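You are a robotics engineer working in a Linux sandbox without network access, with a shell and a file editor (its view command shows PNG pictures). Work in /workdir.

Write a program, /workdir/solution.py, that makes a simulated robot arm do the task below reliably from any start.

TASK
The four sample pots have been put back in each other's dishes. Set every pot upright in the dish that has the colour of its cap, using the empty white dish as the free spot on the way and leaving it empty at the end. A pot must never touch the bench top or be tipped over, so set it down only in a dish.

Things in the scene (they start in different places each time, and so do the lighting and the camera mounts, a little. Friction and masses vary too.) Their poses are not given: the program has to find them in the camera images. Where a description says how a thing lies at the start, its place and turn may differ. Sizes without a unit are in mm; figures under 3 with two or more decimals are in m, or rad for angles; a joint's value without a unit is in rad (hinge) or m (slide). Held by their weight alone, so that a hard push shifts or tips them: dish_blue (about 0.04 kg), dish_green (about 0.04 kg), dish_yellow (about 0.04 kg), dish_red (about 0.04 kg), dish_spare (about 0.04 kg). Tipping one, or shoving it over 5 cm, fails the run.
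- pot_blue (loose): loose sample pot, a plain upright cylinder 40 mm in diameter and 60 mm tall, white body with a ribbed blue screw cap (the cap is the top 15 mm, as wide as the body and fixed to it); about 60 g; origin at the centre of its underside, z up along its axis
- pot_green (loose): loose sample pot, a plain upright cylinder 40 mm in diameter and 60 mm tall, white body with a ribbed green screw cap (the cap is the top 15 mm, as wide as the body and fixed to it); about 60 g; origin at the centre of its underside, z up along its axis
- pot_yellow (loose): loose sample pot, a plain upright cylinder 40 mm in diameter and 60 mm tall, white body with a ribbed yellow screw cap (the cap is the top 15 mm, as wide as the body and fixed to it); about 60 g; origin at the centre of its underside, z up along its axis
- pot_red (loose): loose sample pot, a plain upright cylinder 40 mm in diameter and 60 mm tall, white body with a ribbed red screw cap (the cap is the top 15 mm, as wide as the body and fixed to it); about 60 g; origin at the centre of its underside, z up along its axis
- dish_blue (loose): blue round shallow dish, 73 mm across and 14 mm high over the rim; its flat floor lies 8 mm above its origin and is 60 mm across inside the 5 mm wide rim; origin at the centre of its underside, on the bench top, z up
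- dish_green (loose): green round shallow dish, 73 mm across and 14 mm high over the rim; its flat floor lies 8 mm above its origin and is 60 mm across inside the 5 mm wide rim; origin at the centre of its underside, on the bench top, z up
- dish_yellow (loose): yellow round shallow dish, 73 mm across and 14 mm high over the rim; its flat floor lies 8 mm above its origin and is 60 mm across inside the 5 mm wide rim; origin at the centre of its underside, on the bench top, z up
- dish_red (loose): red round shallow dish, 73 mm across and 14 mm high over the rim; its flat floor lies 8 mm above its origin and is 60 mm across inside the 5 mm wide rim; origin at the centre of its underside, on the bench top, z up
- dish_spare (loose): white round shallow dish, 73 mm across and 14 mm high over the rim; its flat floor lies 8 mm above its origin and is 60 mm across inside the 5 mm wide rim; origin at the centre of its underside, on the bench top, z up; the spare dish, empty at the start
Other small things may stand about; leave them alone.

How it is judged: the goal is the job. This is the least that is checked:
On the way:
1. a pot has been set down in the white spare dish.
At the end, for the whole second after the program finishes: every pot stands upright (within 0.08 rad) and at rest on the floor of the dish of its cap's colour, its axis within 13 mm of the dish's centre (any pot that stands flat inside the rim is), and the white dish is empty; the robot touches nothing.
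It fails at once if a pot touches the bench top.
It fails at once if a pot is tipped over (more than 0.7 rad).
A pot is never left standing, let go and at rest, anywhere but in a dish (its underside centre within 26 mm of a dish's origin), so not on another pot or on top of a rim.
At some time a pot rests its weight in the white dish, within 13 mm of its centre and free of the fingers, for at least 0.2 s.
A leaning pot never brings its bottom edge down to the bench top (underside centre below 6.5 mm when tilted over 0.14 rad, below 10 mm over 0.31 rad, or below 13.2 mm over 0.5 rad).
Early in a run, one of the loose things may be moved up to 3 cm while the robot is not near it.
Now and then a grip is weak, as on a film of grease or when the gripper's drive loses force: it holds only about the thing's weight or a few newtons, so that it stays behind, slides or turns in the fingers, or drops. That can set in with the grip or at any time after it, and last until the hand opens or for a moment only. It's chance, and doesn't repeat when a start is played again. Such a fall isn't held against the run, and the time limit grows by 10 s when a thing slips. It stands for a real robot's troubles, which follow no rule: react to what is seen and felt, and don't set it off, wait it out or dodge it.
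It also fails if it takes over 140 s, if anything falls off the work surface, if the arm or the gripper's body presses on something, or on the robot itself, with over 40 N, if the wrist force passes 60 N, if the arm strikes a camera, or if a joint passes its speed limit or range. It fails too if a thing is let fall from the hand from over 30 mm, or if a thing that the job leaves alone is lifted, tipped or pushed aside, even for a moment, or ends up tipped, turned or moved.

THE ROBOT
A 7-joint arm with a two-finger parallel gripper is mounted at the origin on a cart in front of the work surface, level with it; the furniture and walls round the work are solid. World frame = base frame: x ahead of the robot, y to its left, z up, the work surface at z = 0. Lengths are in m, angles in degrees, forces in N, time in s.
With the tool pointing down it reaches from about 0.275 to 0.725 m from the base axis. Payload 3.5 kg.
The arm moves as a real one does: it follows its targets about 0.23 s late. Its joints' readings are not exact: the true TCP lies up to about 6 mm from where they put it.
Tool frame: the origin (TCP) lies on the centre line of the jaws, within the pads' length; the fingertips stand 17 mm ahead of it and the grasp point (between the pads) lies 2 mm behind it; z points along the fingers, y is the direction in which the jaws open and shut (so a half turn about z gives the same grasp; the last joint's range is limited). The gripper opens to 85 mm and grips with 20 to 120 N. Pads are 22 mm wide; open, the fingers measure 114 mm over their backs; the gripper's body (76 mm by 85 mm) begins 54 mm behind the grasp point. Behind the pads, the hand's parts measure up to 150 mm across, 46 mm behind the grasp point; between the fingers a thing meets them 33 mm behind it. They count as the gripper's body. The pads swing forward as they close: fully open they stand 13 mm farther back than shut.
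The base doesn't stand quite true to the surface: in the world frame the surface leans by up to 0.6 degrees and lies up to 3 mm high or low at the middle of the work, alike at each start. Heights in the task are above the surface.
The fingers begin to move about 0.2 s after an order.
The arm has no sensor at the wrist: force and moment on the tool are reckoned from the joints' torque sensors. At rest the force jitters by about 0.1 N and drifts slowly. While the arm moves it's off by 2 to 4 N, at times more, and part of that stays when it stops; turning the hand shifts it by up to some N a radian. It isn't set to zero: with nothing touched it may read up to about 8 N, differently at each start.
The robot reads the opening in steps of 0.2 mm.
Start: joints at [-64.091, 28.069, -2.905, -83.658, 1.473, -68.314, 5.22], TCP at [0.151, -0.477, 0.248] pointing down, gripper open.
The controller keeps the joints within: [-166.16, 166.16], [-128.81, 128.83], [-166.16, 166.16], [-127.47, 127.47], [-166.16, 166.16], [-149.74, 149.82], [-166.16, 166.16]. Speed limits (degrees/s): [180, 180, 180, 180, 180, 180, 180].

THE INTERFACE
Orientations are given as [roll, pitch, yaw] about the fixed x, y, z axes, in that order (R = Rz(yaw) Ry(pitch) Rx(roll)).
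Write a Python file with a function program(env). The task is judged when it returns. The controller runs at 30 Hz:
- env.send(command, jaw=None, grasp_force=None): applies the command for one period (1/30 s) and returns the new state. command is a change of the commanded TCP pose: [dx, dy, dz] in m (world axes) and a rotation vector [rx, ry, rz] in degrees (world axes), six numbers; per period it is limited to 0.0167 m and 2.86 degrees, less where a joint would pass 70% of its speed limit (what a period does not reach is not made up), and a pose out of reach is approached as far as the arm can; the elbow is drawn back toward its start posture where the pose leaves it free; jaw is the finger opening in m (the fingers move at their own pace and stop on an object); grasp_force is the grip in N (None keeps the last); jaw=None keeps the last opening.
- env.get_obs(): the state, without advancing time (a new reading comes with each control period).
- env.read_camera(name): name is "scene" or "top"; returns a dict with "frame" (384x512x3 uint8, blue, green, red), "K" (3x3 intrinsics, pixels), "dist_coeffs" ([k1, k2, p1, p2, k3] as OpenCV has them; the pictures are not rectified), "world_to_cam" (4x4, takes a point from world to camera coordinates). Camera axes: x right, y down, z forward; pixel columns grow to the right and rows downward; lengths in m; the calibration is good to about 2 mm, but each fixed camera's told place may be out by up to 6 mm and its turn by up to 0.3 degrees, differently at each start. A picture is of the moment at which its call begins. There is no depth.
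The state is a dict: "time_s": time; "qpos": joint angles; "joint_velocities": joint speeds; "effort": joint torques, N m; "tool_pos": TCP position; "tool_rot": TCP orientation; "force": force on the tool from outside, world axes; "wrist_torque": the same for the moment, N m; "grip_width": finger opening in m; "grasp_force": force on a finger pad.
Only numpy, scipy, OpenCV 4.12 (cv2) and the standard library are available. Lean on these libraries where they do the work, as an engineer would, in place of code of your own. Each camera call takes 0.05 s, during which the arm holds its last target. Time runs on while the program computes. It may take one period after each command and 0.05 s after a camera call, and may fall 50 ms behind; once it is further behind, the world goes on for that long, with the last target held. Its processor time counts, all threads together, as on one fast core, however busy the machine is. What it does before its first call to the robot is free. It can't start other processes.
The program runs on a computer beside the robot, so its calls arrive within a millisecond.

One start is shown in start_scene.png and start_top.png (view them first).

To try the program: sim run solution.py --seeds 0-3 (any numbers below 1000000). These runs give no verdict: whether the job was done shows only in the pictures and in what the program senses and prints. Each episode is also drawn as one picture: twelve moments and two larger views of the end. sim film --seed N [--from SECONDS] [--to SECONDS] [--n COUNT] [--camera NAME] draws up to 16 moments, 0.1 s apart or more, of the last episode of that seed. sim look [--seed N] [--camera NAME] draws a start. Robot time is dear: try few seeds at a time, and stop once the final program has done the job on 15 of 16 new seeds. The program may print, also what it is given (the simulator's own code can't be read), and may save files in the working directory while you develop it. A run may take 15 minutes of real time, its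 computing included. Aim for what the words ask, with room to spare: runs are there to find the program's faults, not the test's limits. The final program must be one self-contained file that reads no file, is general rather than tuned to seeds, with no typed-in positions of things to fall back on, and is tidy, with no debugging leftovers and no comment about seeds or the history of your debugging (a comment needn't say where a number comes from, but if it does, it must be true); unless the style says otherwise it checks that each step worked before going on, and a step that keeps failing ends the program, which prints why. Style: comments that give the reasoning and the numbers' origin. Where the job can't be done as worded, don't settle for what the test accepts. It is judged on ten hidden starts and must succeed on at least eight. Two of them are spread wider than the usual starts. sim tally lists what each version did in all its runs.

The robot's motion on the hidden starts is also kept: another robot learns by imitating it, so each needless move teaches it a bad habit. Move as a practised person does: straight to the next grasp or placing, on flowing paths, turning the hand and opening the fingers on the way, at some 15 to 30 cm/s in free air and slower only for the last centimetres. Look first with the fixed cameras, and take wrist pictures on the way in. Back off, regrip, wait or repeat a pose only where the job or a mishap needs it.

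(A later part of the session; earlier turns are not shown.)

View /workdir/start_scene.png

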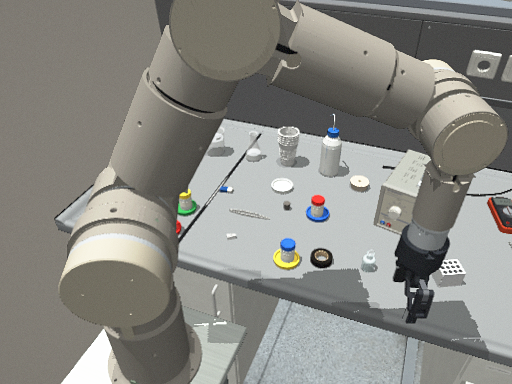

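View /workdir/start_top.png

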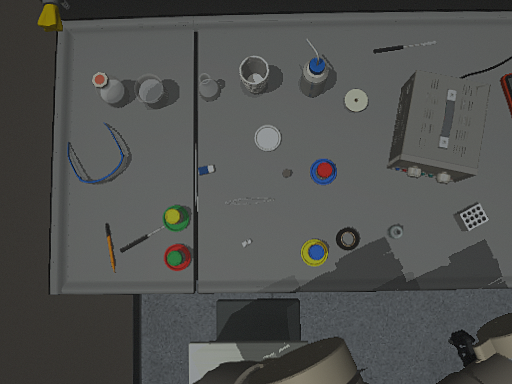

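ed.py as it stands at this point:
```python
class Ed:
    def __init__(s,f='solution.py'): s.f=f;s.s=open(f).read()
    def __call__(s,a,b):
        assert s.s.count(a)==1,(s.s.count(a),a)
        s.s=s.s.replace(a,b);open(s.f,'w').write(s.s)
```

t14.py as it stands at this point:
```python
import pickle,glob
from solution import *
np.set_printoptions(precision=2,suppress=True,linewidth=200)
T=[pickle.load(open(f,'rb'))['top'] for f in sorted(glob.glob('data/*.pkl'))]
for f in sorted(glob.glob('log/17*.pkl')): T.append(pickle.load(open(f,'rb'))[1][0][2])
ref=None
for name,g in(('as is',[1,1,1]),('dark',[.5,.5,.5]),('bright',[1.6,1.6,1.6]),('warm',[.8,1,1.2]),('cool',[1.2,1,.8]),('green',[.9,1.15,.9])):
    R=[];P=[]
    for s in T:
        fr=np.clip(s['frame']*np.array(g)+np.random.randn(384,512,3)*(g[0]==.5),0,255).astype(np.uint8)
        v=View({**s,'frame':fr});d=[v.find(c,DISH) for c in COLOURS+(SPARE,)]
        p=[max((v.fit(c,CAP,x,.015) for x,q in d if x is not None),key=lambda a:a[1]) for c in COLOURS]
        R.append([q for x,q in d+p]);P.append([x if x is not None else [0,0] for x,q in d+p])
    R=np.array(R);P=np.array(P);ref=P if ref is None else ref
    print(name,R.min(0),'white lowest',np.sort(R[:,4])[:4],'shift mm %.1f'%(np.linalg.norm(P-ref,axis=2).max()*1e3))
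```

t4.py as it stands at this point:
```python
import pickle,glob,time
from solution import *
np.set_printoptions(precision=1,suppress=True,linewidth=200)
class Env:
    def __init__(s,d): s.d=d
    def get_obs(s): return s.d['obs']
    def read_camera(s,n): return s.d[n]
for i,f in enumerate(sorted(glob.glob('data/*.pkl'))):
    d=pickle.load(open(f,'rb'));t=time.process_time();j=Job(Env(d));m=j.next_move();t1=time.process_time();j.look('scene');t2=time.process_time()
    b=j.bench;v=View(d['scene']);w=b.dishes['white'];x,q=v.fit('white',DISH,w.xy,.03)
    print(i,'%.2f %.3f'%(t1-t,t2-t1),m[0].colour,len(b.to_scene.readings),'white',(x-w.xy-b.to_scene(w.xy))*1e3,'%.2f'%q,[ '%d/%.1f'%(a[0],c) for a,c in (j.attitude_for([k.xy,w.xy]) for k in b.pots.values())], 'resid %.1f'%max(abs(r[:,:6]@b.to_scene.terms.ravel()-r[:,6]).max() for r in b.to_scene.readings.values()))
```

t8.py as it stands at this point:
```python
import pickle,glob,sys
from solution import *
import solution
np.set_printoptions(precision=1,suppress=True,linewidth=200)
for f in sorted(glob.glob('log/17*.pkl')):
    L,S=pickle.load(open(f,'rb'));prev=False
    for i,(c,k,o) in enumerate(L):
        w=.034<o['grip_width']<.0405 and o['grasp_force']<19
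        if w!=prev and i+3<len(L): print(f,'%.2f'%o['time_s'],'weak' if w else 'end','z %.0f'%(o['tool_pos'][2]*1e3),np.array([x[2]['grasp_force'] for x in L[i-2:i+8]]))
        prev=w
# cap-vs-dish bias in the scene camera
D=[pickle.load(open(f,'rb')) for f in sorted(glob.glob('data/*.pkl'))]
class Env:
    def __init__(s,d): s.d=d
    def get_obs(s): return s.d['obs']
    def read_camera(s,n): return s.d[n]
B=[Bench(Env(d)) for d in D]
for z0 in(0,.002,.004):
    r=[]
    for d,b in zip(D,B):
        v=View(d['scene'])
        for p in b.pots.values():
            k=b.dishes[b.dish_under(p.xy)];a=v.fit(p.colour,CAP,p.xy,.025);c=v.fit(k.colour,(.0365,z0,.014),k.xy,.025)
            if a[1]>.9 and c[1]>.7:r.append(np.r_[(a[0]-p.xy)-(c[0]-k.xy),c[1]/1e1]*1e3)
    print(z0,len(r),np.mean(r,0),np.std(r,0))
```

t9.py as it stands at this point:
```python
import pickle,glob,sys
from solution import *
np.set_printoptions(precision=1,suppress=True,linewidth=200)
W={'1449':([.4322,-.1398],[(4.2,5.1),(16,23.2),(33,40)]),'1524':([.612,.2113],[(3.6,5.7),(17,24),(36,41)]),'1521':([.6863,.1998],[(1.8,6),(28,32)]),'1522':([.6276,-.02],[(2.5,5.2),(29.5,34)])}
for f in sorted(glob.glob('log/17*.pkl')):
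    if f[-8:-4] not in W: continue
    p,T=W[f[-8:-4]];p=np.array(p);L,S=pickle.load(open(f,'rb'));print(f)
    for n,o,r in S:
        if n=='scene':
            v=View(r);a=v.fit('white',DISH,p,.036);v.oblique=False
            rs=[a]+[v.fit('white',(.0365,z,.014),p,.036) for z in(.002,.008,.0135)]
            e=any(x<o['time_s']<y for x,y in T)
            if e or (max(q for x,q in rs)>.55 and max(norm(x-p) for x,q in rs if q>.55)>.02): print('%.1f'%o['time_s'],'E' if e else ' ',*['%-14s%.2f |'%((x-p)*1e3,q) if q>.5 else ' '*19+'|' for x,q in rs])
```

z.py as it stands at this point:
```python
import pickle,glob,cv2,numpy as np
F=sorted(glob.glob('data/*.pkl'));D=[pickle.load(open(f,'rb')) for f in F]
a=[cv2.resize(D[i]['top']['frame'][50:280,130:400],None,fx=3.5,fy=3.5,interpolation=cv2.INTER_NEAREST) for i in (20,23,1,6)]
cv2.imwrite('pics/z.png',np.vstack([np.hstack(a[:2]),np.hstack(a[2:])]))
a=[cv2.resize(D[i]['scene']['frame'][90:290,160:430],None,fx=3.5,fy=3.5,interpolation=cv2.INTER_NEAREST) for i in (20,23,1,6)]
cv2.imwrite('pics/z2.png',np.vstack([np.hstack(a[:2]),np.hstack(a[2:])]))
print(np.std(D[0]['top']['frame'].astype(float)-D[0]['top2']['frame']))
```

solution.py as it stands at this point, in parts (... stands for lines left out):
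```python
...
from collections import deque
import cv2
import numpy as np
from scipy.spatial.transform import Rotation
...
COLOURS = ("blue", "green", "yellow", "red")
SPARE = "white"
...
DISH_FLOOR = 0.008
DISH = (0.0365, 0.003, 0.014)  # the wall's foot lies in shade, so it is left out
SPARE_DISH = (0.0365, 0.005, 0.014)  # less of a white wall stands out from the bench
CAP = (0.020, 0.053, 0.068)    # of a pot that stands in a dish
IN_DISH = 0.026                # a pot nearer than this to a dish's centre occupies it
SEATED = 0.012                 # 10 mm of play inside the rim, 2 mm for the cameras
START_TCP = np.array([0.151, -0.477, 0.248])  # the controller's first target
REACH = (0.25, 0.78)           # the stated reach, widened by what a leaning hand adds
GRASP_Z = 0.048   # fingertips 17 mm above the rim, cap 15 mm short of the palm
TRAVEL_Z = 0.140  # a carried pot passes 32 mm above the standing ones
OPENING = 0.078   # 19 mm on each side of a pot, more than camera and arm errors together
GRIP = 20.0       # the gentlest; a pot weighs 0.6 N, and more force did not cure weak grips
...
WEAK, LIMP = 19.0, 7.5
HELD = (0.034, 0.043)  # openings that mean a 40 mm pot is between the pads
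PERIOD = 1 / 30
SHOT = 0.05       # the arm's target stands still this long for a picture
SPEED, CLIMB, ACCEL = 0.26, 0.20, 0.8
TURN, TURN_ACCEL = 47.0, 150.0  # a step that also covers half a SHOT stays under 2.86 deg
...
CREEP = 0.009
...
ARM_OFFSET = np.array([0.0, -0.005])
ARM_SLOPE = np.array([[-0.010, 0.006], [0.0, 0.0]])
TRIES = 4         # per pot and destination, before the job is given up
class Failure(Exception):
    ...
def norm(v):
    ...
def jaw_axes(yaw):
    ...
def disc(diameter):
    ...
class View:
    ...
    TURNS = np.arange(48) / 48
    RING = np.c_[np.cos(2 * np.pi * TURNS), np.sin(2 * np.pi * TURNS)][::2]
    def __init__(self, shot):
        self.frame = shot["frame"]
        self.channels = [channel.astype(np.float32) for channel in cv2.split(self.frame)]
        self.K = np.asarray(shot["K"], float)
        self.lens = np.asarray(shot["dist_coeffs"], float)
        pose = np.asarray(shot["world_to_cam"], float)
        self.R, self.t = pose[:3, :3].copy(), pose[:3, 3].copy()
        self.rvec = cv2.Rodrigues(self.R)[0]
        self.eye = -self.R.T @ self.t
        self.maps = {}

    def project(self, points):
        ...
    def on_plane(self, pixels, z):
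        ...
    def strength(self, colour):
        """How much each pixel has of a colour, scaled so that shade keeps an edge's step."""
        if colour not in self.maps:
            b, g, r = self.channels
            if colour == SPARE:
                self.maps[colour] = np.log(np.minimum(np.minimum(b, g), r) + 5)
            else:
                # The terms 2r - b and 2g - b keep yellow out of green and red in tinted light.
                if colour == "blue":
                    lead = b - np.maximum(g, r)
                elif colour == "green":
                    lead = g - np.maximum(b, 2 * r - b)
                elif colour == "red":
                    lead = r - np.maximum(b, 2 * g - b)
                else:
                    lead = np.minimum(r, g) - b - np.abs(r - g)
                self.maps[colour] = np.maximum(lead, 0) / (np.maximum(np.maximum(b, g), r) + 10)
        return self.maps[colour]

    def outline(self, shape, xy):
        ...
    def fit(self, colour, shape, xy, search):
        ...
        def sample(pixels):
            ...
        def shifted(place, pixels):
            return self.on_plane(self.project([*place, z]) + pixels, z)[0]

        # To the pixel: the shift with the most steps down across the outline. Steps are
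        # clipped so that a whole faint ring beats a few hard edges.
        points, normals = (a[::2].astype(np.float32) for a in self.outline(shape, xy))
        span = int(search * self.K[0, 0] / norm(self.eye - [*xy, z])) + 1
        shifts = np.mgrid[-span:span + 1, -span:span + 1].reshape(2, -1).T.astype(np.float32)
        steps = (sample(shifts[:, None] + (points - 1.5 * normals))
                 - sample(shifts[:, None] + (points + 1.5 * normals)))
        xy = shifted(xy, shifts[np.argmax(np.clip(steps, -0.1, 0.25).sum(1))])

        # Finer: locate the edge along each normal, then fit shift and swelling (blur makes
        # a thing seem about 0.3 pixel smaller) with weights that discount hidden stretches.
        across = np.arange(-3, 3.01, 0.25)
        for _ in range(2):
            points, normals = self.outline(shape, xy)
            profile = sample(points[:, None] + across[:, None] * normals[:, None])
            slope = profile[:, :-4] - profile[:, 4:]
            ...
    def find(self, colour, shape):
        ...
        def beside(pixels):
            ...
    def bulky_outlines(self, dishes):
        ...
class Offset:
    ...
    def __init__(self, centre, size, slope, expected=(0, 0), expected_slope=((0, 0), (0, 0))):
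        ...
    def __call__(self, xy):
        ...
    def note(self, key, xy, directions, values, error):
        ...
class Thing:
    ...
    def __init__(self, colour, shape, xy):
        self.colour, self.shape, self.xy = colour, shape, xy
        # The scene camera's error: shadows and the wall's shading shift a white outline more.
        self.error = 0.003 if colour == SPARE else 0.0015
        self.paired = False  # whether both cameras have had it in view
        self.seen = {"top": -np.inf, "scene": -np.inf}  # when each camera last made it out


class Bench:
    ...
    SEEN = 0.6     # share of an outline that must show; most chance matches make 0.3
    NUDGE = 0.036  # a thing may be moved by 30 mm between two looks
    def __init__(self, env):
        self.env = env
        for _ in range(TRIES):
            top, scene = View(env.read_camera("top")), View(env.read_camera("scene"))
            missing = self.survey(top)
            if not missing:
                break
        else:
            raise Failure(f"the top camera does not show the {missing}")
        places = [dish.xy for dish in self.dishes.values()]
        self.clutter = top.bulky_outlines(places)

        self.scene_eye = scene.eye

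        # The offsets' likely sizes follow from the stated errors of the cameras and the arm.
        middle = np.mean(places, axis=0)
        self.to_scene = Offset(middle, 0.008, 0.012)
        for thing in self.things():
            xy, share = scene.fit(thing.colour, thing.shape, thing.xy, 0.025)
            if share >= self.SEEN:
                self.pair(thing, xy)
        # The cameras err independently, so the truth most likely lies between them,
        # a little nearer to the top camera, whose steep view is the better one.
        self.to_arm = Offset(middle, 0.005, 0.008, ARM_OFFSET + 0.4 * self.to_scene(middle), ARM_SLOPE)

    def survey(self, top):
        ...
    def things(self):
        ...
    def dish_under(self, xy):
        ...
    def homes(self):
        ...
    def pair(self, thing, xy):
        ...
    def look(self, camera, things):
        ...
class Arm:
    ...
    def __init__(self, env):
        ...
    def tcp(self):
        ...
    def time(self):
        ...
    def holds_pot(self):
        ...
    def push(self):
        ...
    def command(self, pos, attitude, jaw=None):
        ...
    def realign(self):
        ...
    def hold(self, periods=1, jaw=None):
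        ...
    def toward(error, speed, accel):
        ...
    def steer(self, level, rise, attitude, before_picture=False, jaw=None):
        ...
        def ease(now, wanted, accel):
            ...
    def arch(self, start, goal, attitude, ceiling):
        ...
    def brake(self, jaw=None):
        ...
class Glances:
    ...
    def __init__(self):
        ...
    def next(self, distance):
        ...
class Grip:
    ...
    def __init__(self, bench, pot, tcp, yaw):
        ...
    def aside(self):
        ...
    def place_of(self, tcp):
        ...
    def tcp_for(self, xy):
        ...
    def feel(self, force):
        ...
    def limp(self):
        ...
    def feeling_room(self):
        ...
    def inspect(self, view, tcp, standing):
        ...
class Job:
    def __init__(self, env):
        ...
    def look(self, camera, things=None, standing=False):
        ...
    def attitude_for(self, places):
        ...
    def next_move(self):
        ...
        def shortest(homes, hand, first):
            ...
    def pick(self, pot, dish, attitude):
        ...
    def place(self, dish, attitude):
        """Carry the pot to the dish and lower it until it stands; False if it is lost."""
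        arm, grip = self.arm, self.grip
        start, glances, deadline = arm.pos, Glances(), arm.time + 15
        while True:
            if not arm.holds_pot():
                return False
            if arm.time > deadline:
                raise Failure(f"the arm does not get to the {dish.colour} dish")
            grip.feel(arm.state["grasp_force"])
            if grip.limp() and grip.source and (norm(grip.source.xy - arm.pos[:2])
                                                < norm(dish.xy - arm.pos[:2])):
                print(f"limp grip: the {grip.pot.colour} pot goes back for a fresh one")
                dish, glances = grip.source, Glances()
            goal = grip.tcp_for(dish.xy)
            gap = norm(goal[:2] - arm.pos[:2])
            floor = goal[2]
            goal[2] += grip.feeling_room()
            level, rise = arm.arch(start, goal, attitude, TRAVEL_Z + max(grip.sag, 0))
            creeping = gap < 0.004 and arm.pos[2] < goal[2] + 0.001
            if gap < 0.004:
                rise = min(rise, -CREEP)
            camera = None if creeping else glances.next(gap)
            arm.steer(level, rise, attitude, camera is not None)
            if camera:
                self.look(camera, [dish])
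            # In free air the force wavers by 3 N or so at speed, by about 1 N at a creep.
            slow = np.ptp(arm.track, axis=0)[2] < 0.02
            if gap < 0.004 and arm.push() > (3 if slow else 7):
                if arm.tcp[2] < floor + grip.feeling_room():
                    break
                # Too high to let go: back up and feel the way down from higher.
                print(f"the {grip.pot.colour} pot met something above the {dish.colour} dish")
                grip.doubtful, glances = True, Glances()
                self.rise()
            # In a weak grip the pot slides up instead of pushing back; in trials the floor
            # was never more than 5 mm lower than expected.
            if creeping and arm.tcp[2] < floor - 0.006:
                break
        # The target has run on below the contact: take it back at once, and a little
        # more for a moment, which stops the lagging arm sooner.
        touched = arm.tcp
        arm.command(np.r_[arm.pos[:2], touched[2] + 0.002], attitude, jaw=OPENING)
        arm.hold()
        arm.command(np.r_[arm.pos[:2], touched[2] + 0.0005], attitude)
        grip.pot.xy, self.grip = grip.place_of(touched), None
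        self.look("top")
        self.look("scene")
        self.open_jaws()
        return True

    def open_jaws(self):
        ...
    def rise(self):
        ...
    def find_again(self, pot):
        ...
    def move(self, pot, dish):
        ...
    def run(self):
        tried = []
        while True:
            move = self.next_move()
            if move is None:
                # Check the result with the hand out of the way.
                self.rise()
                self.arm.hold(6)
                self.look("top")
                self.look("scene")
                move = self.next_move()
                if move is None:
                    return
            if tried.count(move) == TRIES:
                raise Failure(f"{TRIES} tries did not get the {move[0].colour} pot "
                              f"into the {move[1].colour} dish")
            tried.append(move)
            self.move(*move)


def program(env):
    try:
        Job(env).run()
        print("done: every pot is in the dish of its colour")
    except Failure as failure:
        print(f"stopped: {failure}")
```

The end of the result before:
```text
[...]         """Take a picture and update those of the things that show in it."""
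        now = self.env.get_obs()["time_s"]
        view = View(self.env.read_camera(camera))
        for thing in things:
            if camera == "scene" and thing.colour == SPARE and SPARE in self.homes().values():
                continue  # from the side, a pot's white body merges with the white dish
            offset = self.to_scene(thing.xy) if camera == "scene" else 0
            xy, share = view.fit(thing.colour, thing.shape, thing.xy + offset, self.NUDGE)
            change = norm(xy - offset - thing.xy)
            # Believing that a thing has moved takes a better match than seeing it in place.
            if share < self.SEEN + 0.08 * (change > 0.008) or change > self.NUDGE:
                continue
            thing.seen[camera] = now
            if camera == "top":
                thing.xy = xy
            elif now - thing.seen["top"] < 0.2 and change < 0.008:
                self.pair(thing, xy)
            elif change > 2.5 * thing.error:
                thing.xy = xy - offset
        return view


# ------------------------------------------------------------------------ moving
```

```bash
cd /workdir; cp solution.py prev.py; python3 - <<'E'
from ed import Ed
rep=Ed()
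rep('''        self.channels = [channel.astype(np.float32) for channel in cv2.split(self.frame)]
''','''        # Most of the view is grey, so its median colour is the tint of the light.
        tint = np.median(self.frame[::8, ::8].reshape(-1, 3), axis=0) + 1
        self.channels = [channel * np.float32(gain)
                         for channel, gain in zip(cv2.split(self.frame), tint.mean() / tint)]
''')
rep('''                self.maps[colour] = np.log(np.minimum(np.minimum(b, g), r) + 5)
''','''                light = np.minimum(np.minimum(b, g), r)
                self.maps[colour] = light / (cv2.dilate(light, np.ones((11, 11))) + 5)
''')
rep("keep yellow out of green and red in tinted light.","keep yellow out of green and red.")
E
python3 t14.py; python3 t4.py | cut -c1-52; sed -i "s/^W=.*/&/; s#log/17#old/17#; s/v.oblique=False//; s/v.fit('white',DISH,p/v.fit('white',SPARE_DISH,p/; s/for z in(.002,.008,.0135)/for z in()/" t9.py; python3 t9.py | awk '{printf "%s  ", $0} /pkl/{print ""}' | tr -s ' '
```

```text
as is [0.79 0.79 0.83 0.81 0.56 0.98 0.98 0.96 0.96] white lowest [0.56 0.58 0.58 0.6 ] shift mm 0.0
dark [0.81 0.79 0.83 0.81 0.48 0.98 0.96 0.96 0.98] white lowest [0.48 0.54 0.58 0.58] shift mm 647.2
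bright [0.81 0.79 0.83 0.81 0.6  0.98 0.98 0.98 0.98] white lowest [0.6  0.62 0.62 0.67] shift mm 647.3
warm [0.79 0.79 0.83 0.81 0.54 0.98 0.98 0.98 0.96] white lowest [0.54 0.58 0.58 0.6 ] shift mm 0.1
cool [0.79 0.79 0.83 0.81 0.56 0.98 0.98 0.98 0.96] white lowest [0.56 0.58 0.58 0.6 ] shift mm 647.2
green [0.79 0.79 0.83 0.81 0.56 0.98 0.98 0.98 0.96] white lowest [0.56 0.58 0.58 0.6 ] shift mm 0.1
0 0.28 0.056 yellow 10 white [4.2 0.6] 0.96 ['5/0.2'
1 0.22 0.036 blue 8 white [2.9 2. ] 0.90 ['15/0.2', 
2 0.20 0.039 blue 9 white [  5.3 -24.5] 0.31 ['20/0.
3 0.22 0.036 yellow 8 white [5.2 1.6] 0.92 ['5/0.2',
4 0.22 0.037 red 7 white [5.1 1.2] 0.90 ['20/0.2', '
5 0.23 0.036 blue 8 white [3.1 0.6] 0.92 ['25/0.2', 
6 0.21 0.037 yellow 9 white [5.6 2.5] 0.50 ['15/0.2'
7 0.21 0.037 green 10 white [4.9 2. ] 0.92 ['15/0.2'
8 0.19 0.034 yellow 8 white [3.5 0.9] 0.90 ['15/0.2'
old/1799219457_1449.pkl 
4.2 E [-2.4 -0.6] 0.54 | 4.6 E [-2.7 -0.8] 0.62 | 5.0 E [-5. -1.5] 0.83 | 16.8 E [ 1. -0.6] 0.96 | 17.2 E [ 1. -0.6] 0.96 | 17.5 E [ 1. -0.6] 0.96 | 18.7 E [ 1. -0.6] 0.96 | 19.4 E [ 1. -0.6] 0.96 | 19.8 E [ 1. -0.6] 0.96 | 20.2 E [ 1. -0.5] 0.96 | 20.6 E [ 1.2 -1. ] 0.90 | 21.0 E [ 1.2 -1.1] 0.90 | 22.2 E [-2. -1.2] 0.73 | 22.7 E [-4.1 -2.1] 1.00 | 23.0 E [-4.3 -2.1] 0.96 | 33.1 E [ 0.4 -1.5] 0.94 | 33.4 E [ 1.2 -0.8] 0.96 | 34.5 E [ 1.1 -0.8] 0.96 | 35.5 E [ 1.1 -0.8] 0.96 | old/1799219679_1521.pkl 
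0.1 [-4.5 31. ] 0.88 | 1.9 E [6.4 8.7] 0.96 | 2.3 E [6.7 9.5] 0.98 | 2.6 E [6.6 9.3] 0.96 | 3.0 E [6.6 8.9] 0.94 | 5.0 E [6.9 9.2] 0.65 | 5.4 E [7. 8.6] 0.75 | 5.8 E [6.4 9.1] 0.88 | 28.2 E | 29.5 E | 30.6 E | old/1799219683_1522.pkl 
2.5 E [4.9 1.5] 0.94 | 2.9 E [5.5 2.1] 0.69 | 3.2 E [4.9 1.1] 0.81 | 3.7 E [4.9 1.1] 0.81 | 4.1 E [5.6 1.8] 0.69 | 4.6 E [12.6 3.2] 0.92 | 5.0 E [11. 3.6] 1.00 | 25.6 [67.4 2.4] 0.67 | 29.8 E [12.4 3.5] 0.96 | 30.2 E [12.4 3.6] 0.96 | 31.6 E [12.4 3.5] 0.96 | 32.7 E [12.4 3.5] 0.96 | old/1799219734_1524.pkl 
3.9 E | 4.7 E | 5.2 E [13.1 11.9] 0.79 | 5.5 E [12.4 10.9] 0.98 | 13.3 [32.9 69.1] 0.73 | 17.4 E [12.6 11.2] 0.98 | 17.8 E [12.6 11.2] 0.98 | 18.2 E [12.7 11.2] 0.98 | 19.3 E [12.7 11.2] 1.00 | 20.1 E [12.7 11.2] 1.00 | 20.5 E [12.6 11.2] 1.00 | 20.9 E [12.7 11.2] 1.00 | 21.2 E [12.7 11.3] 1.00 | 21.6 E [12.7 11.2] 1.00 | 22.7 E [12.6 11.3] 0.98 | 23.1 E [12.5 11.6] 0.92 | 23.5 E [11.6 10.9] 0.77 | 36.6 E [12.9 11.2] 0.98 | 37.1 E [12.9 11.2] 1.00 | 37.5 E [13.5 12.5] 0.92 | 38.5 E [13.9 11.2] 0.60 | 39.5 E [13.3 10.9] 0.75 | 
Traceback (most recent call last):
  File "/workdir/t4.py", line 9, in <module>
    d=pickle.load(open(f,'rb'));t=time.process_time();j=Job(Env(d));m=j.next_move();t1=time.process_time();j.look('scene');t2=time.process_time()
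                                                        ~~~^^^^^^^^
  File "/workdir/solution.py", line 518, in __init__
    self.bench = Bench(env)
                 ~~~~~^^^^^
  File "/workdir/solution.py", line 260, in __init__
    raise Failure(f"the top camera does not show the {missing}")
solution.Failure: the top camera does not show the white dish
```

```bash
cd /workdir; python3 - <<'E'
from ed import Ed
rep=Ed()
rep('''                light = np.minimum(np.minimum(b, g), r)
                self.maps[colour] = light / (cv2.dilate(light, np.ones((11, 11))) + 5)
''','''                self.maps[colour] = np.log(np.minimum(np.minimum(b, g), r) + 5)
''')
E
cat > t15.py <<'E'
exec(open('t14.py').read().split('ref=None')[0])
R=[View(s).find(SPARE,DISH) for s in T];I=[]
for i in np.argsort([q for x,q in R])[:6]:
    v=View(T[i]);c=np.rint(v.project([*R[i][0],.01])[0]);im=cv2.resize(cv2.getRectSubPix(T[i]['frame'],(41,41),tuple(c)),None,fx=8,fy=8,interpolation=cv2.INTER_NEAREST)
    for q in v.outline(DISH,R[i][0])[0]: cv2.circle(im,tuple(((q-c+20.5)*8).astype(int)),1,(255,0,255),-1)
    I.append(cv2.putText(im,'%d %.2f'%(i,R[i][1]),(2,14),0,.5,(0,255,255)))
cv2.imwrite('pics/z.png',np.hstack(I))
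E
python3 t15.py
```

View /workdir/pics/z.png

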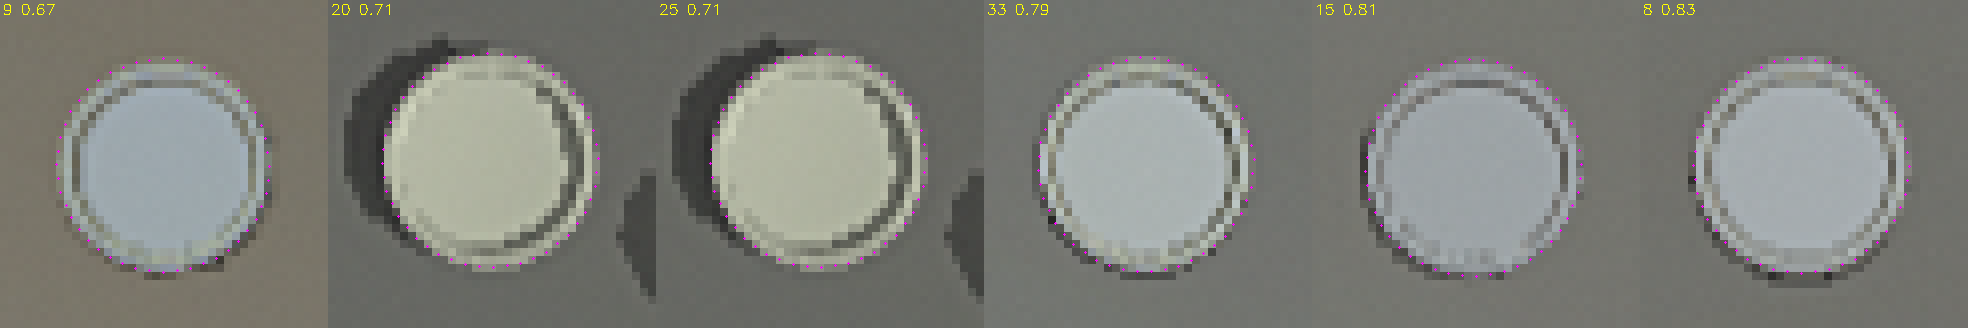

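```bash
cd /workdir; python3 - <<'E'
from ed import Ed
rep=Ed()
rep('''            slope = profile''','''            # Coming from outside only the first rise counts, not the groove behind a rim.
            profile = np.maximum.accumulate(profile[:, ::-1], axis=1)[:, ::-1]
            slope = profile''')
E
python3 t14.py; python3 t4.py | cut -c1-52; python3 t9.py | awk '{printf "%s  ", $0} /pkl/{print ""}' | tr -s ' '; python3 t8.py | tail -3
```

```text
as is [0.85 0.85 0.88 0.85 0.85 0.96 0.98 0.96 0.96] white lowest [0.85 0.88 0.92 0.96] shift mm 0.0
dark [0.83 0.85 0.85 0.83 0.85 0.98 0.96 0.94 0.96] white lowest [0.85 0.85 0.92 0.96] shift mm 0.3
bright [0.85 0.85 0.88 0.85 0.85 0.96 0.98 0.98 0.96] white lowest [0.85 0.88 0.92 0.96] shift mm 0.4
warm [0.85 0.85 0.85 0.85 0.85 0.96 0.98 0.98 0.96] white lowest [0.85 0.88 0.92 0.96] shift mm 0.1
cool [0.85 0.85 0.88 0.85 0.85 0.96 0.98 0.98 0.98] white lowest [0.85 0.85 0.92 0.96] shift mm 0.1
green [0.85 0.85 0.88 0.85 0.85 0.96 0.98 0.98 0.98] white lowest [0.85 0.88 0.92 0.96] shift mm 0.1
0 0.26 0.036 yellow 10 white [4.5 0.8] 0.92 ['5/0.2'
1 0.21 0.037 blue 8 white [3.3 2.6] 0.79 ['15/0.2', 
2 0.21 0.038 blue 9 white [  6.9 -23.7] 0.31 ['20/0.
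3 0.21 0.037 yellow 8 white [5.4 2.1] 0.92 ['5/0.2',
4 0.23 0.038 red 7 white [5.9 1.2] 0.00 ['20/0.2', '
5 0.22 0.040 blue 8 white [3.4 1. ] 0.88 ['25/0.2', 
6 0.22 0.041 yellow 9 white [5.5 3.4] 0.46 ['15/0.2'
7 0.21 0.036 green 10 white [5.6 2.4] 0.90 ['15/0.2'
8 0.21 0.037 yellow 8 white [3.6 1.2] 0.90 ['15/0.2'
9 0.22 0.038 red 6 white [5.  1.8] 0.94 ['5/0.2', '2
10 0.22 0.038 green 8 white [6.  1.3] 0.96 ['15/0.2'
11 0.20 0.039 blue 8 white [2.8 0.9] 0.85 ['15/0.2',
12 0.24 0.041 yellow 10 white [5.3 2.6] 0.83 ['15/0.
13 0.22 0.035 blue 8 white [3.  1.1] 0.92 ['0/0.1', 
14 0.23 0.036 yellow 6 white [5.4 2.2] 0.90 ['20/0.2
15 0.22 0.041 yellow 6 white [5.4 1.5] 0.90 ['20/0.2
16 0.23 0.038 yellow 8 white [6.1 2.5] 0.92 ['5/0.2'
17 0.21 0.037 blue 9 white [ 13.4 -28.2] 0.23 ['20/0
18 0.21 0.038 yellow 8 white [4.3 0.8] 0.92 ['-10/0.
19 0.21 0.046 yellow 8 white [3.6 1.5] 0.98 ['5/0.2'
20 0.19 0.035 green 9 white [1.4 0.3] 0.79 ['0/0.1',
21 0.22 0.047 yellow 9 white [4.4 2.2] 0.92 ['5/0.2'
22 0.27 0.037 green 8 white [3.8 1.1] 0.00 ['5/0.2',
23 0.21 0.035 red 10 white [5.6 3.9] 0.81 ['-45/1.8'
old/1799219457_1449.pkl 
4.2 E [-4.4 -1. ] 0.88 | 4.6 E [-3.7 -1. ] 0.71 | 5.0 E [-4.9 -1.6] 0.92 | 16.8 E [ 1.3 -0.4] 0.96 | 17.2 E [ 1.3 -0.4] 0.96 | 17.5 E [ 1.3 -0.4] 0.96 | 18.7 E [ 1.3 -0.4] 0.96 | 19.4 E [ 1.3 -0.4] 0.96 | 19.8 E [ 1.3 -0.4] 0.96 | 20.2 E [ 1.1 -0.1] 0.94 | 20.6 E [ 1.4 -0.8] 0.90 | 21.0 E [ 1.5 -1. ] 0.88 | 22.2 E [-2. -1.] 0.69 | 22.7 E [-3.9 -2.2] 0.98 | 23.0 E [-4.4 -2.3] 0.79 | 33.1 E [ 0.9 -1. ] 0.92 | 33.4 E [ 1.5 -0.7] 0.96 | 34.5 E [ 1.5 -0.7] 0.96 | 35.5 E [ 1.5 -0.6] 0.96 | old/1799219679_1521.pkl 
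0.1 [-5. 30.5] 0.85 | 1.9 E [5.9 8.4] 0.92 | 2.3 E [5.7 8.5] 0.98 | 2.6 E [5.8 8.5] 0.94 | 3.0 E [6. 8.5] 0.90 | 5.0 E [5.4 8.6] 0.92 | 5.4 E [6.3 8.5] 0.96 | 5.8 E [6.1 9. ] 0.98 | 28.2 E | 29.5 E | 30.6 E | old/1799219683_1522.pkl 
2.5 E [5.3 1.5] 0.94 | 2.9 E [6.1 2.1] 0.69 | 3.2 E [5.4 1.2] 0.77 | 3.7 E [5.2 1.1] 0.77 | 4.1 E [6.2 2. ] 0.69 | 4.6 E [13. 3.4] 0.90 | 5.0 E [11.4 3.5] 0.96 | 15.5 [77.4 8.8] 0.56 | 25.6 [65.7 2.2] 0.58 | 29.8 E [12.7 3.5] 0.96 | 30.2 E [12.6 3.5] 0.92 | 31.6 E [12.6 3.5] 0.94 | 32.7 E [12.7 3.5] 0.94 | old/1799219734_1524.pkl 
3.9 E | 4.7 E | 5.2 E [13.3 12.2] 0.69 | 5.5 E [11.7 10.8] 0.92 | 13.3 [32.5 68.9] 0.58 | 17.4 E [13. 11.3] 0.96 | 17.8 E [13.1 11.5] 0.94 | 18.2 E [13.2 11.4] 0.92 | 19.3 E [13.1 11.5] 0.94 | 20.1 E [13.2 11.4] 0.94 | 20.5 E [13.1 11.5] 0.94 | 20.9 E [13.2 11.5] 0.92 | 21.2 E [13.1 11.4] 0.94 | 21.6 E [13.1 11.5] 0.92 | 22.7 E [13.1 11.4] 0.94 | 23.1 E [12.5 11.3] 0.92 | 23.5 E [10.8 10.4] 0.83 | 36.6 E [13.3 11.4] 0.94 | 37.1 E [13.3 11.4] 0.94 | 37.5 E [13.7 13. ] 0.81 | 38.5 E [14.3 11.9] 0.56 | 39.5 E [13.6 11. ] 0.75 | 0 72 [-1.5 -0.7 78.9] [1.1 0.5 2.2]
0.002 72 [-0.2 -0.3 79.2] [1.1 0.5 1.9]
0.004 72 [ 1.1  0.2 79. ] [1.1 0.6 2.3]
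```

```bash
cd /workdir; python3 - <<'E'
from ed import Ed
rep=Ed()
rep('''        # The scene camera's error: shadows and the wall's shading shift a white outline more.
        self.error = 0.003 if''','''        # The scene camera's error in trials; sun and shade shift a white outline more.
        self.error = 0.004 if''')
rep('''(places)

        self.scene_eye''','''(places)
        self.scene_eye''')
rep('''        self.to_arm = Offset(middle, 0.005, 0.008, ARM_OFFSET + 0.4 * self.to_scene(middle), ARM_SLOPE)
''','''        expected = ARM_OFFSET + 0.4 * self.to_scene(middle)
        self.to_arm = Offset(middle, 0.005, 0.008, expected, ARM_SLOPE)
''')
rep("(3 if slow else 7)","(3.5 if slow else 7)")
rep("# In free air the force wavers by 3 N or so at speed, by about 1 N at a creep.","# In free air the force was seen to jump by up to 3.6 N at speed, 2.1 N at a creep.")
rep('''        grip.pot.xy, self.grip = grip.place_of(touched), None
''','''        grip.pot.xy, self.grip = grip.place_of(touched), None
        grip.pot.seen = dict.fromkeys(grip.pot.seen, -np.inf)
''')
rep('''        Job(env).run()
        print("done: every pot is in the dish of its colour")
''','''        job = Job(env)
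        job.run()
        job.report()
''')
rep('''            self.move(*move)
''','''            self.move(*move)

    def report(self):
        for colour, pot in self.bench.pots.items():
            sense = "seen" if max(pot.seen.values()) > 0 else "felt but not seen"
            off = norm(pot.xy - self.bench.dishes[colour].xy)
            print(f"{colour} pot {sense} in its dish, about {1000 * off:.0f} mm off centre")
''')
E
sed -n 1,55p solution.py; sed -n '/^# -.* moving/,$p' solution.py; awk 'length>105' solution.py
```

```text
"""Put each sample pot into the dish of its cap's colour, by way of the white dish.

Places on the bench are kept as the top camera sees them. That camera may be out
by 10 mm and the arm by 6 mm, while a pot has only 10 mm of play in a dish, so two
offsets are learnt during the job: top camera to scene camera (from things that
both see) and top camera to arm (from the cap seen between the fingers).
Units are m, s, N and degrees.
"""
from collections import deque

import cv2
import numpy as np
from scipy.spatial.transform import Rotation

cv2.setNumThreads(1)  # the processor time of all threads counts against the clock

COLOURS = ("blue", "green", "yellow", "red")
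SPARE = "white"

# Sizes from the task. Coloured parts are cylinders: radius, lower and upper height.
DISH_FLOOR = 0.008
DISH = (0.0365, 0.003, 0.014)  # the wall's foot lies in shade, so it is left out
SPARE_DISH = (0.0365, 0.005, 0.014)  # less of a white wall stands out from the bench
CAP = (0.020, 0.053, 0.068)    # of a pot that stands in a dish
IN_DISH = 0.026                # a pot nearer than this to a dish's centre occupies it
SEATED = 0.012                 # 10 mm of play inside the rim, 2 mm for the cameras
START_TCP = np.array([0.151, -0.477, 0.248])  # the controller's first target
REACH = (0.25, 0.78)           # the stated reach, widened by what a leaning hand adds

GRASP_Z = 0.048   # fingertips 17 mm above the rim, cap 15 mm short of the palm
TRAVEL_Z = 0.140  # a carried pot passes 32 mm above the standing ones
OPENING = 0.078   # 19 mm on each side of a pot, more than camera and arm errors together
GRIP = 20.0       # the gentlest; a pot weighs 0.6 N, and more force did not cure weak grips
# Pad force tells of most weak grips. In trials a firm one read over 20 N, weak ones that
# still carried the pot 8 to 18 N, and ones that let it slide as it was lifted 5 N or less.
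WEAK, LIMP = 19.0, 7.5
HELD = (0.034, 0.043)  # openings that mean a 40 mm pot is between the pads

PERIOD = 1 / 30
SHOT = 0.05       # the arm's target stands still this long for a picture
SPEED, CLIMB, ACCEL = 0.26, 0.20, 0.8
TURN, TURN_ACCEL = 47.0, 150.0  # a step that also covers half a SHOT stays under 2.86 deg
# The arm is stiff and late: in trials, touching down at 12 mm/s peaked at up to 40 N,
# and at 24 mm/s it passed the 60 N limit.
CREEP = 0.009
# The arm's own error (reported minus true place), as far as it was alike in trial runs: its
# mean at the middle of the work, and its change per m in x and y, fitted to 45 placings.
ARM_OFFSET = np.array([0.0, -0.005])
ARM_SLOPE = np.array([[-0.010, 0.006], [0.0, 0.0]])
TRIES = 4         # per pot and destination, before the job is given up


class Failure(Exception):
    """The job cannot go on; the message says why."""

# ------------------------------------------------------------------------ moving

class Arm:
    """Steers the commanded pose with limited speed and acceleration, one period at a time.

    The hand's attitude is (yaw, lean): pointing down, turned about the vertical, and
    leant about the jaws' axis so that the fingers point outward.
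    """

    def __init__(self, env):
        self.env, self.state = env, env.get_obs()
        self.pos, self.velocity = START_TCP.copy(), np.zeros(3)
        self.attitude, self.spin = np.array([self.state["tool_rot"][2], 0.0]), np.zeros(2)
        self.track = deque(maxlen=15)  # the last half second of targets
        self.loads = deque(maxlen=12)  # and of upward force
        self.owed = 0.0                # time lost to a picture, made up in the next step

    @property
    def tcp(self):
        return np.asarray(self.env.get_obs()["tool_pos"], float)

    @property
    def time(self):
        return self.env.get_obs()["time_s"]

    def holds_pot(self):
        return HELD[0] < self.state["grip_width"] < HELD[1]

    def push(self):
        """Sudden upward force. The reading has an offset and drifts, so only change counts."""
        return self.loads[-1] - np.median(self.loads)

    def command(self, pos, attitude, jaw=None):
        old, new = (Rotation.from_euler("xyz", [180, -lean, yaw], degrees=True)
                    for yaw, lean in (self.attitude, attitude))
        change = np.r_[pos - self.pos, (new * old.inv()).as_rotvec(degrees=True)]
        self.state = self.env.send(change, jaw=jaw, grasp_force=GRIP)
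        self.pos, self.attitude = np.array(pos), attitude
        self.loads.append(self.state["force"][2])
        self.track.append(self.pos)

    def realign(self):
        """At rest the arm settles to within 3 mm of its target. A wider gap is a part of a
        step that the controller dropped, as it does at the end of the arm's reach."""
        if norm(self.tcp - self.pos) > 0.006:
            self.pos = self.tcp

    def hold(self, periods=1, jaw=None):
        self.velocity, self.spin, self.owed = np.zeros(3), np.zeros(2), 0.0
        for _ in range(periods):
            self.command(self.pos, self.attitude, jaw)

    @staticmethod
    def toward(error, speed, accel):
        """The velocity that closes `error` and can still brake in time."""
        size = norm(error)
        return error / max(size, 1e-9) * min(speed, np.sqrt(1.5 * accel * size), size / 0.075)

    def steer(self, level, rise, attitude, before_picture=False, jaw=None):
        """One period toward the wanted velocity. Half of a picture's pause is made up
        before it and half after, so that the lagging arm flows through it."""
        share = SHOT / 2 if before_picture else 0.0
        dt, self.owed = PERIOD + self.owed + share, share

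        def ease(now, wanted, accel):
            return now + (wanted - now) * min(1, accel * dt / max(norm(wanted - now), 1e-9))

        self.velocity = np.r_[ease(self.velocity[:2], level, ACCEL), ease(self.velocity[2], rise, ACCEL)]
        self.spin = ease(self.spin, self.toward(attitude - self.attitude, TURN, TURN_ACCEL), TURN_ACCEL)
        step = self.velocity * dt
        step *= min(1, 0.0166 / max(norm(step), 1e-9))  # the controller's limit per period
        self.command(self.pos + step, self.attitude + self.spin * dt, jaw)

    def arch(self, start, goal, attitude, ceiling):
        """Level and upward velocity for an arch from start to goal: up, across and down,
        with rounded corners. The goal may change on the way."""
        gap = goal[:2] - self.pos[:2]
        to_turn = norm(attitude - self.attitude)
        # Come down a funnel, 45 mm wide at the top: the fingertips pass the cap's height
        # only within 10 mm of the goal, and with the turn finished.
        off = max(norm(gap) + 0.002 * to_turn - 0.003, 0)
        height = goal[2] + max(ceiling - goal[2], 0) * min(np.sqrt(off / 0.045), 1)
        # From a higher start, sink along the way.
        height = max(height, min(start[2], height + 0.25 * (off - 0.045)))
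        speed = min(SPEED, max(norm(gap) * TURN / max(to_turn, 1e-9), 0.02))
        # Leave straight up, until the fingertips have passed the top of a pot left behind.
        if norm(gap) > 0.04:
            speed *= np.clip((self.pos[2] - GRASP_Z - 0.040) / 0.025, 0, 1)
        return self.toward(gap, speed, ACCEL), float(self.toward(height - self.pos[2], CLIMB, ACCEL))

    def brake(self, jaw=None):
        while norm(self.velocity) > 1e-6:
            self.steer(np.zeros(2), 0.0, self.attitude, jaw=jaw)
        self.hold(jaw=jaw)


class Glances:
    """When to take pictures on a leg: a few, by the distance still to go, the last ones
    so near that nothing will be moved after them."""

    def __init__(self):
        # The arm hides the goal from the top camera over the last 0.15 m or so.
        self.due = deque([(0.32, "top"), (0.21, "top"), (0.15, "scene"), (0.09, "top"),
                          (0.04, "scene"), (0.004, "scene")])
        self.rest = 6  # periods without a picture, for the step to make up the pause

    def next(self, distance):
        self.rest -= 1
        while len(self.due) > 2 and distance < self.due[2][0]:
            self.due.popleft()
        if self.rest > 0 or not self.due or distance > self.due[0][0]:
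            return None
        self.rest = 4
        return self.due.popleft()[1]


# ----------------------------------------------------------------------- the job

class Grip:
    """A pot in the hand. The jaws centre it along their axis; across the pads it stays
    where it stood, and so keeps its offset as long as the hand is not turned."""

    def __init__(self, bench, pot, tcp, yaw):
        self.bench, self.pot, self.tcp = bench, pot, tcp
        self.jaws, self.pads = jaw_axes(yaw)
        self.stood = pot.xy
        self.source = bench.dishes.get(bench.dish_under(pot.xy))  # None: from the bench top
        self.base = DISH_FLOOR if self.source else 0.0
        self.sag = 0.0         # how far it has slid down in the fingers
        self.checked = False   # seen in the hand since it was lifted
        self.doubtful = False  # the grip has weakened since it was last seen
        self.forces = deque([GRIP], maxlen=5)

    def aside(self):
        return self.pads * (self.pads @ (self.stood - self.tcp[:2] + self.bench.to_arm(self.stood)))

    def place_of(self, tcp):
        return tcp[:2] - self.bench.to_arm(tcp[:2]) + self.aside()

    def tcp_for(self, xy):
        """The TCP that stands the pot on a dish's floor at xy."""
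        return np.r_[xy + self.bench.to_arm(xy) - self.aside(),
                     self.tcp[2] + DISH_FLOOR - self.base + self.sag]

    def feel(self, force):
        self.doubtful |= force < WEAK <= self.forces[-1]
        self.forces.append(force)

    def limp(self):
        """Too weak to carry the pot, and for more than an instant."""
        return max(self.forces) < LIMP

    def feeling_room(self):
        """How far above the expected floor to slow to a creep. In trials the floor was met
        up to 3 mm early; a pot that may have slid down unseen needs more."""
        if self.doubtful:
            return 0.030
        return 0.007 if self.checked and self.forces[-1] >= WEAK else 0.012

    def inspect(self, view, tcp, standing):
        """Compare the cap in the scene picture with where the arm should be holding it.
        A miss across the line of sight is the arm's offset; along it, the pot has slid."""
        bench = self.bench
        lift = tcp[2] - self.tcp[2] + self.base - DISH_FLOOR - self.sag
        expected = self.place_of(tcp)
        xy, share = view.fit(self.pot.colour, (CAP[0], CAP[1] + lift, CAP[2] + lift),
                             expected + bench.to_scene(expected), 0.04)
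        if share < bench.SEEN:
            return
        xy = xy - bench.to_scene(expected)
        per_sag = (view.eye[:2] - xy) / (view.eye[2] - CAP[2] - lift)
        across = self.jaws if standing else per_sag[::-1] * [1, -1] / norm(per_sag)
        gain = across @ self.jaws
        if abs(gain) > 0.5:
            offset = self.jaws @ bench.to_arm(tcp[:2]) - across @ (xy - expected) / gain
            key = (*np.rint(tcp[:2] / 0.1), *np.rint(self.jaws * 2))
            bench.to_arm.note(key, tcp[:2], [self.jaws], [offset], 0.0015 / abs(gain))
        if not standing:
            self.sag += per_sag @ (xy - self.place_of(tcp)) / (per_sag @ per_sag)
            self.checked, self.doubtful = True, False


class Job:
    def __init__(self, env):
        self.env = env
        self.bench = Bench(env)
        self.arm = Arm(env)
        self.grip = None

    def look(self, camera, things=None, standing=False):
        """Update the given things, or all that stand on the bench, and the pot in the hand."""
        tcp = self.arm.tcp
        view = self.bench.look(camera, self.bench.things() if things is None else things)
        if self.grip and camera == "scene":
            self.grip.inspect(view, tcp, standing)
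        return view

    # -- planning

    def attitude_for(self, places):
        """One attitude for a pick and its placing, and what it costs (0 is ideal)."""
        yaws = np.arange(-80.0, 101.0, 5.0)
        jaws, pads = jaw_axes(yaws)
        cost = 0.002 * np.abs(yaws - self.arm.attitude[0])
        for xy in places:
            # The scene camera should see the cap between the fingers.
            sight = xy - self.bench.scene_eye[:2]
            cost += np.maximum(np.abs(sight @ jaws) / norm(sight) - 0.3, 0)
            # The knuckles, 150 by 40 mm, should stay 25 mm from anything bulky.
            near = self.bench.clutter - xy
            near = near[np.linalg.norm(near, axis=1) < 0.12]
            if len(near):
                room = np.maximum(np.abs(near @ jaws) - 0.075, np.abs(near @ pads) - 0.020).min(0)
                cost += np.maximum(0.025 - room, 0) / 0.008
        best = np.argmin(cost)
        # Leaning 8 deg draws the wrist in by some 45 mm, so the elbow stays bent at full reach.
        far = max(places, key=norm)
        lean = 8.0 if norm(far) > 0.69 and pads[:, best] @ far > 0.3 * norm(far) else 0.0
        return np.array([yaws[best], lean]), cost[best]

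    def next_move(self):
        """(pot, dish) that begins the shortest way to the goal, or None when it is reached."""
        bench = self.bench
        homes = bench.homes()
        for colour, home in homes.items():
            pot = bench.pots[colour]
            if home is None:  # fallen: into its own dish if that is free, else the nearest
                free = [dish for c, dish in bench.dishes.items() if c not in homes.values()]
                return pot, min(free, key=lambda d: (d.colour != colour, norm(d.xy - pot.xy)))
            if home in (colour, SPARE) and norm(pot.xy - bench.dishes[home].xy) > SEATED:
                return pot, bench.dishes[home]

        def shortest(homes, hand, first):
            wrong = [c for c in COLOURS if homes[c] != c]
            moves = [(c, c) for c in wrong if c not in homes.values()] or [(c, SPARE) for c in wrong]
            options = []
            for colour, target in moves:
                source, goal = bench.dishes[homes[colour]].xy, bench.dishes[target].xy
                length = norm(source - hand) + norm(goal - source)
                if first and target == SPARE:
                    # The arm's offset is learnt best from an unhindered grasp.
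                    length += 0.5 * self.attitude_for([source, goal])[1]
                    # If only the top camera sees the white dish, the arm should not cover
                    # it (by lying within 25 deg of its bearing) while it may yet be moved.
                    covers = source @ goal > 0.9 * norm(source) * norm(goal)
                    length += 0.5 * (covers and not bench.dishes[SPARE].paired)
                length += shortest({**homes, colour: target}, goal, False)[0]
                options.append((length, (bench.pots[colour], bench.dishes[target])))
            return min(options, key=lambda option: option[0], default=(0, None))

        return shortest(homes, self.arm.pos[:2], True)[1]

    # -- steps

    def pick(self, pot, dish, attitude):
        """Go to the pot and shut the jaws on it; True if it is held."""
        arm, bench = self.arm, self.bench
        start, glances, deadline = arm.pos, Glances(), arm.time + 10
        while True:
            goal = np.r_[pot.xy + bench.to_arm(pot.xy), GRASP_Z]
            if not bench.dish_under(pot.xy):
                goal[2] -= DISH_FLOOR
            if norm(goal - arm.pos) < 0.002:
                break
            if arm.time > deadline:
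                raise Failure(f"the arm does not get to the {pot.colour} pot")
            camera = glances.next(norm(goal[:2] - arm.pos[:2]))
            arm.steer(*arm.arch(start, goal, attitude, TRAVEL_Z), attitude, camera is not None)
            if camera:
                self.look(camera, [pot, dish])
            if arm.velocity[2] < 0 and arm.push() > 10:
                print(f"the hand met something above the {pot.colour} pot")
                self.rise()
                return False

        # The fingers start as late as the arm arrives, so they can be ordered at once.
        arm.command(goal, attitude, jaw=0.0)
        arm.hold()
        self.look("top")
        self.look("scene")
        widths, deadline = deque([np.inf], maxlen=2), arm.time + 1.5
        while arm.time < deadline and (widths[-1] > HELD[1] or widths[0] - widths[-1] > 0.0005):
            arm.hold()
            widths.append(arm.state["grip_width"])
        arm.realign()
        if arm.holds_pot() and arm.state["grasp_force"] > LIMP:
            self.grip = Grip(bench, pot, arm.tcp, attitude[0])
            self.look("scene", [], standing=True)
            return True
        print(f"no firm grip on the {pot.colour} pot")
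        missed = not arm.holds_pot()
        self.open_jaws()
        if missed:
            self.rise()
            self.find_again(pot)
        return False

    def place(self, dish, attitude):
        """Carry the pot to the dish and lower it until it stands; False if it is lost."""
        arm, grip = self.arm, self.grip
        start, glances, deadline = arm.pos, Glances(), arm.time + 15
        while True:
            if not arm.holds_pot():
                return False
            if arm.time > deadline:
                raise Failure(f"the arm does not get to the {dish.colour} dish")
            grip.feel(arm.state["grasp_force"])
            if grip.limp() and grip.source and (norm(grip.source.xy - arm.pos[:2])
                                                < norm(dish.xy - arm.pos[:2])):
                print(f"limp grip: the {grip.pot.colour} pot goes back for a fresh one")
                dish, glances = grip.source, Glances()
            goal = grip.tcp_for(dish.xy)
            gap = norm(goal[:2] - arm.pos[:2])
            floor = goal[2]
            goal[2] += grip.feeling_room()
            level, rise = arm.arch(start, goal, attitude, TRAVEL_Z + max(grip.sag, 0))
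            creeping = gap < 0.004 and arm.pos[2] < goal[2] + 0.001
            if gap < 0.004:
                rise = min(rise, -CREEP)
            camera = None if creeping else glances.next(gap)
            arm.steer(level, rise, attitude, camera is not None)
            if camera:
                self.look(camera, [dish])
            # In free air the force was seen to jump by up to 3.6 N at speed, 2.1 N at a creep.
            slow = np.ptp(arm.track, axis=0)[2] < 0.02
            if gap < 0.004 and arm.push() > (3.5 if slow else 7):
                if arm.tcp[2] < floor + grip.feeling_room():
                    break
                # Too high to let go: back up and feel the way down from higher.
                print(f"the {grip.pot.colour} pot met something above the {dish.colour} dish")
                grip.doubtful, glances = True, Glances()
                self.rise()
            # In a weak grip the pot slides up instead of pushing back; in trials the floor
            # was never more than 5 mm lower than expected.
            if creeping and arm.tcp[2] < floor - 0.006:
                break
        # The target has run on below the contact: take it back at once, and a little
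        # more for a moment, which stops the lagging arm sooner.
        touched = arm.tcp
        arm.command(np.r_[arm.pos[:2], touched[2] + 0.002], attitude, jaw=OPENING)
        arm.hold()
        arm.command(np.r_[arm.pos[:2], touched[2] + 0.0005], attitude)
        grip.pot.xy, self.grip = grip.place_of(touched), None
        grip.pot.seen = dict.fromkeys(grip.pot.seen, -np.inf)
        self.look("top")
        self.look("scene")
        self.open_jaws()
        return True

    def open_jaws(self):
        """Open, and return when the pads have left the pot."""
        deadline = self.arm.time + 1.5
        self.arm.hold(jaw=OPENING)
        while self.arm.state["grip_width"] < HELD[1]:
            if self.arm.time > deadline:
                raise Failure("the gripper does not open")
            self.arm.hold()

    def rise(self):
        """Straight up, clear of the pots."""
        arm = self.arm
        arm.hold()
        while arm.pos[2] < TRAVEL_Z - 0.002:
            arm.steer(np.zeros(2), float(arm.toward(TRAVEL_Z - arm.pos[2], CLIMB, ACCEL)), arm.attitude)

    def find_again(self, pot):
        """Look for a lost pot, drawing the arm back toward its start while it is hidden."""
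        arm, bench = self.arm, self.bench
        start, since = arm.pos, arm.time
        while True:
            self.look("scene")
            top = self.look("top")
            if max(pot.seen.values()) >= since:
                return
            xy, share = top.find(pot.colour, CAP)
            if share > 0.8:
                pot.xy = xy
                return
            if norm(arm.pos - START_TCP) < 0.01:
                raise Failure(f"the {pot.colour} pot is not to be seen standing within reach")
            for _ in range(10):
                arm.steer(*arm.arch(start, START_TCP, arm.attitude, START_TCP[2]), arm.attitude)

    def move(self, pot, dish):
        attitude, _ = self.attitude_for([pot.xy, dish.xy])
        if self.pick(pot, dish, attitude) and not self.place(dish, attitude):
            print(f"the {pot.colour} pot slipped out of the fingers")
            pot.xy, self.grip = self.grip.place_of(self.arm.tcp), None
            self.arm.brake(jaw=OPENING)
            self.rise()
            self.open_jaws()
            self.find_again(pot)

    def run(self):
        tried = []
        while True:
            move = self.next_move()
            if move is None:
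                # Check the result with the hand out of the way.
                self.rise()
                self.arm.hold(6)
                self.look("top")
                self.look("scene")
                move = self.next_move()
                if move is None:
                    return
            if tried.count(move) == TRIES:
                raise Failure(f"{TRIES} tries did not get the {move[0].colour} pot "
                              f"into the {move[1].colour} dish")
            tried.append(move)
            self.move(*move)

    def report(self):
        for colour, pot in self.bench.pots.items():
            sense = "seen" if max(pot.seen.values()) > 0 else "felt but not seen"
            off = norm(pot.xy - self.bench.dishes[colour].xy)
            print(f"{colour} pot {sense} in its dish, about {1000 * off:.0f} mm off centre")


def program(env):
    try:
        job = Job(env)
        job.run()
        job.report()
    except Failure as failure:
        print(f"stopped: {failure}")
```

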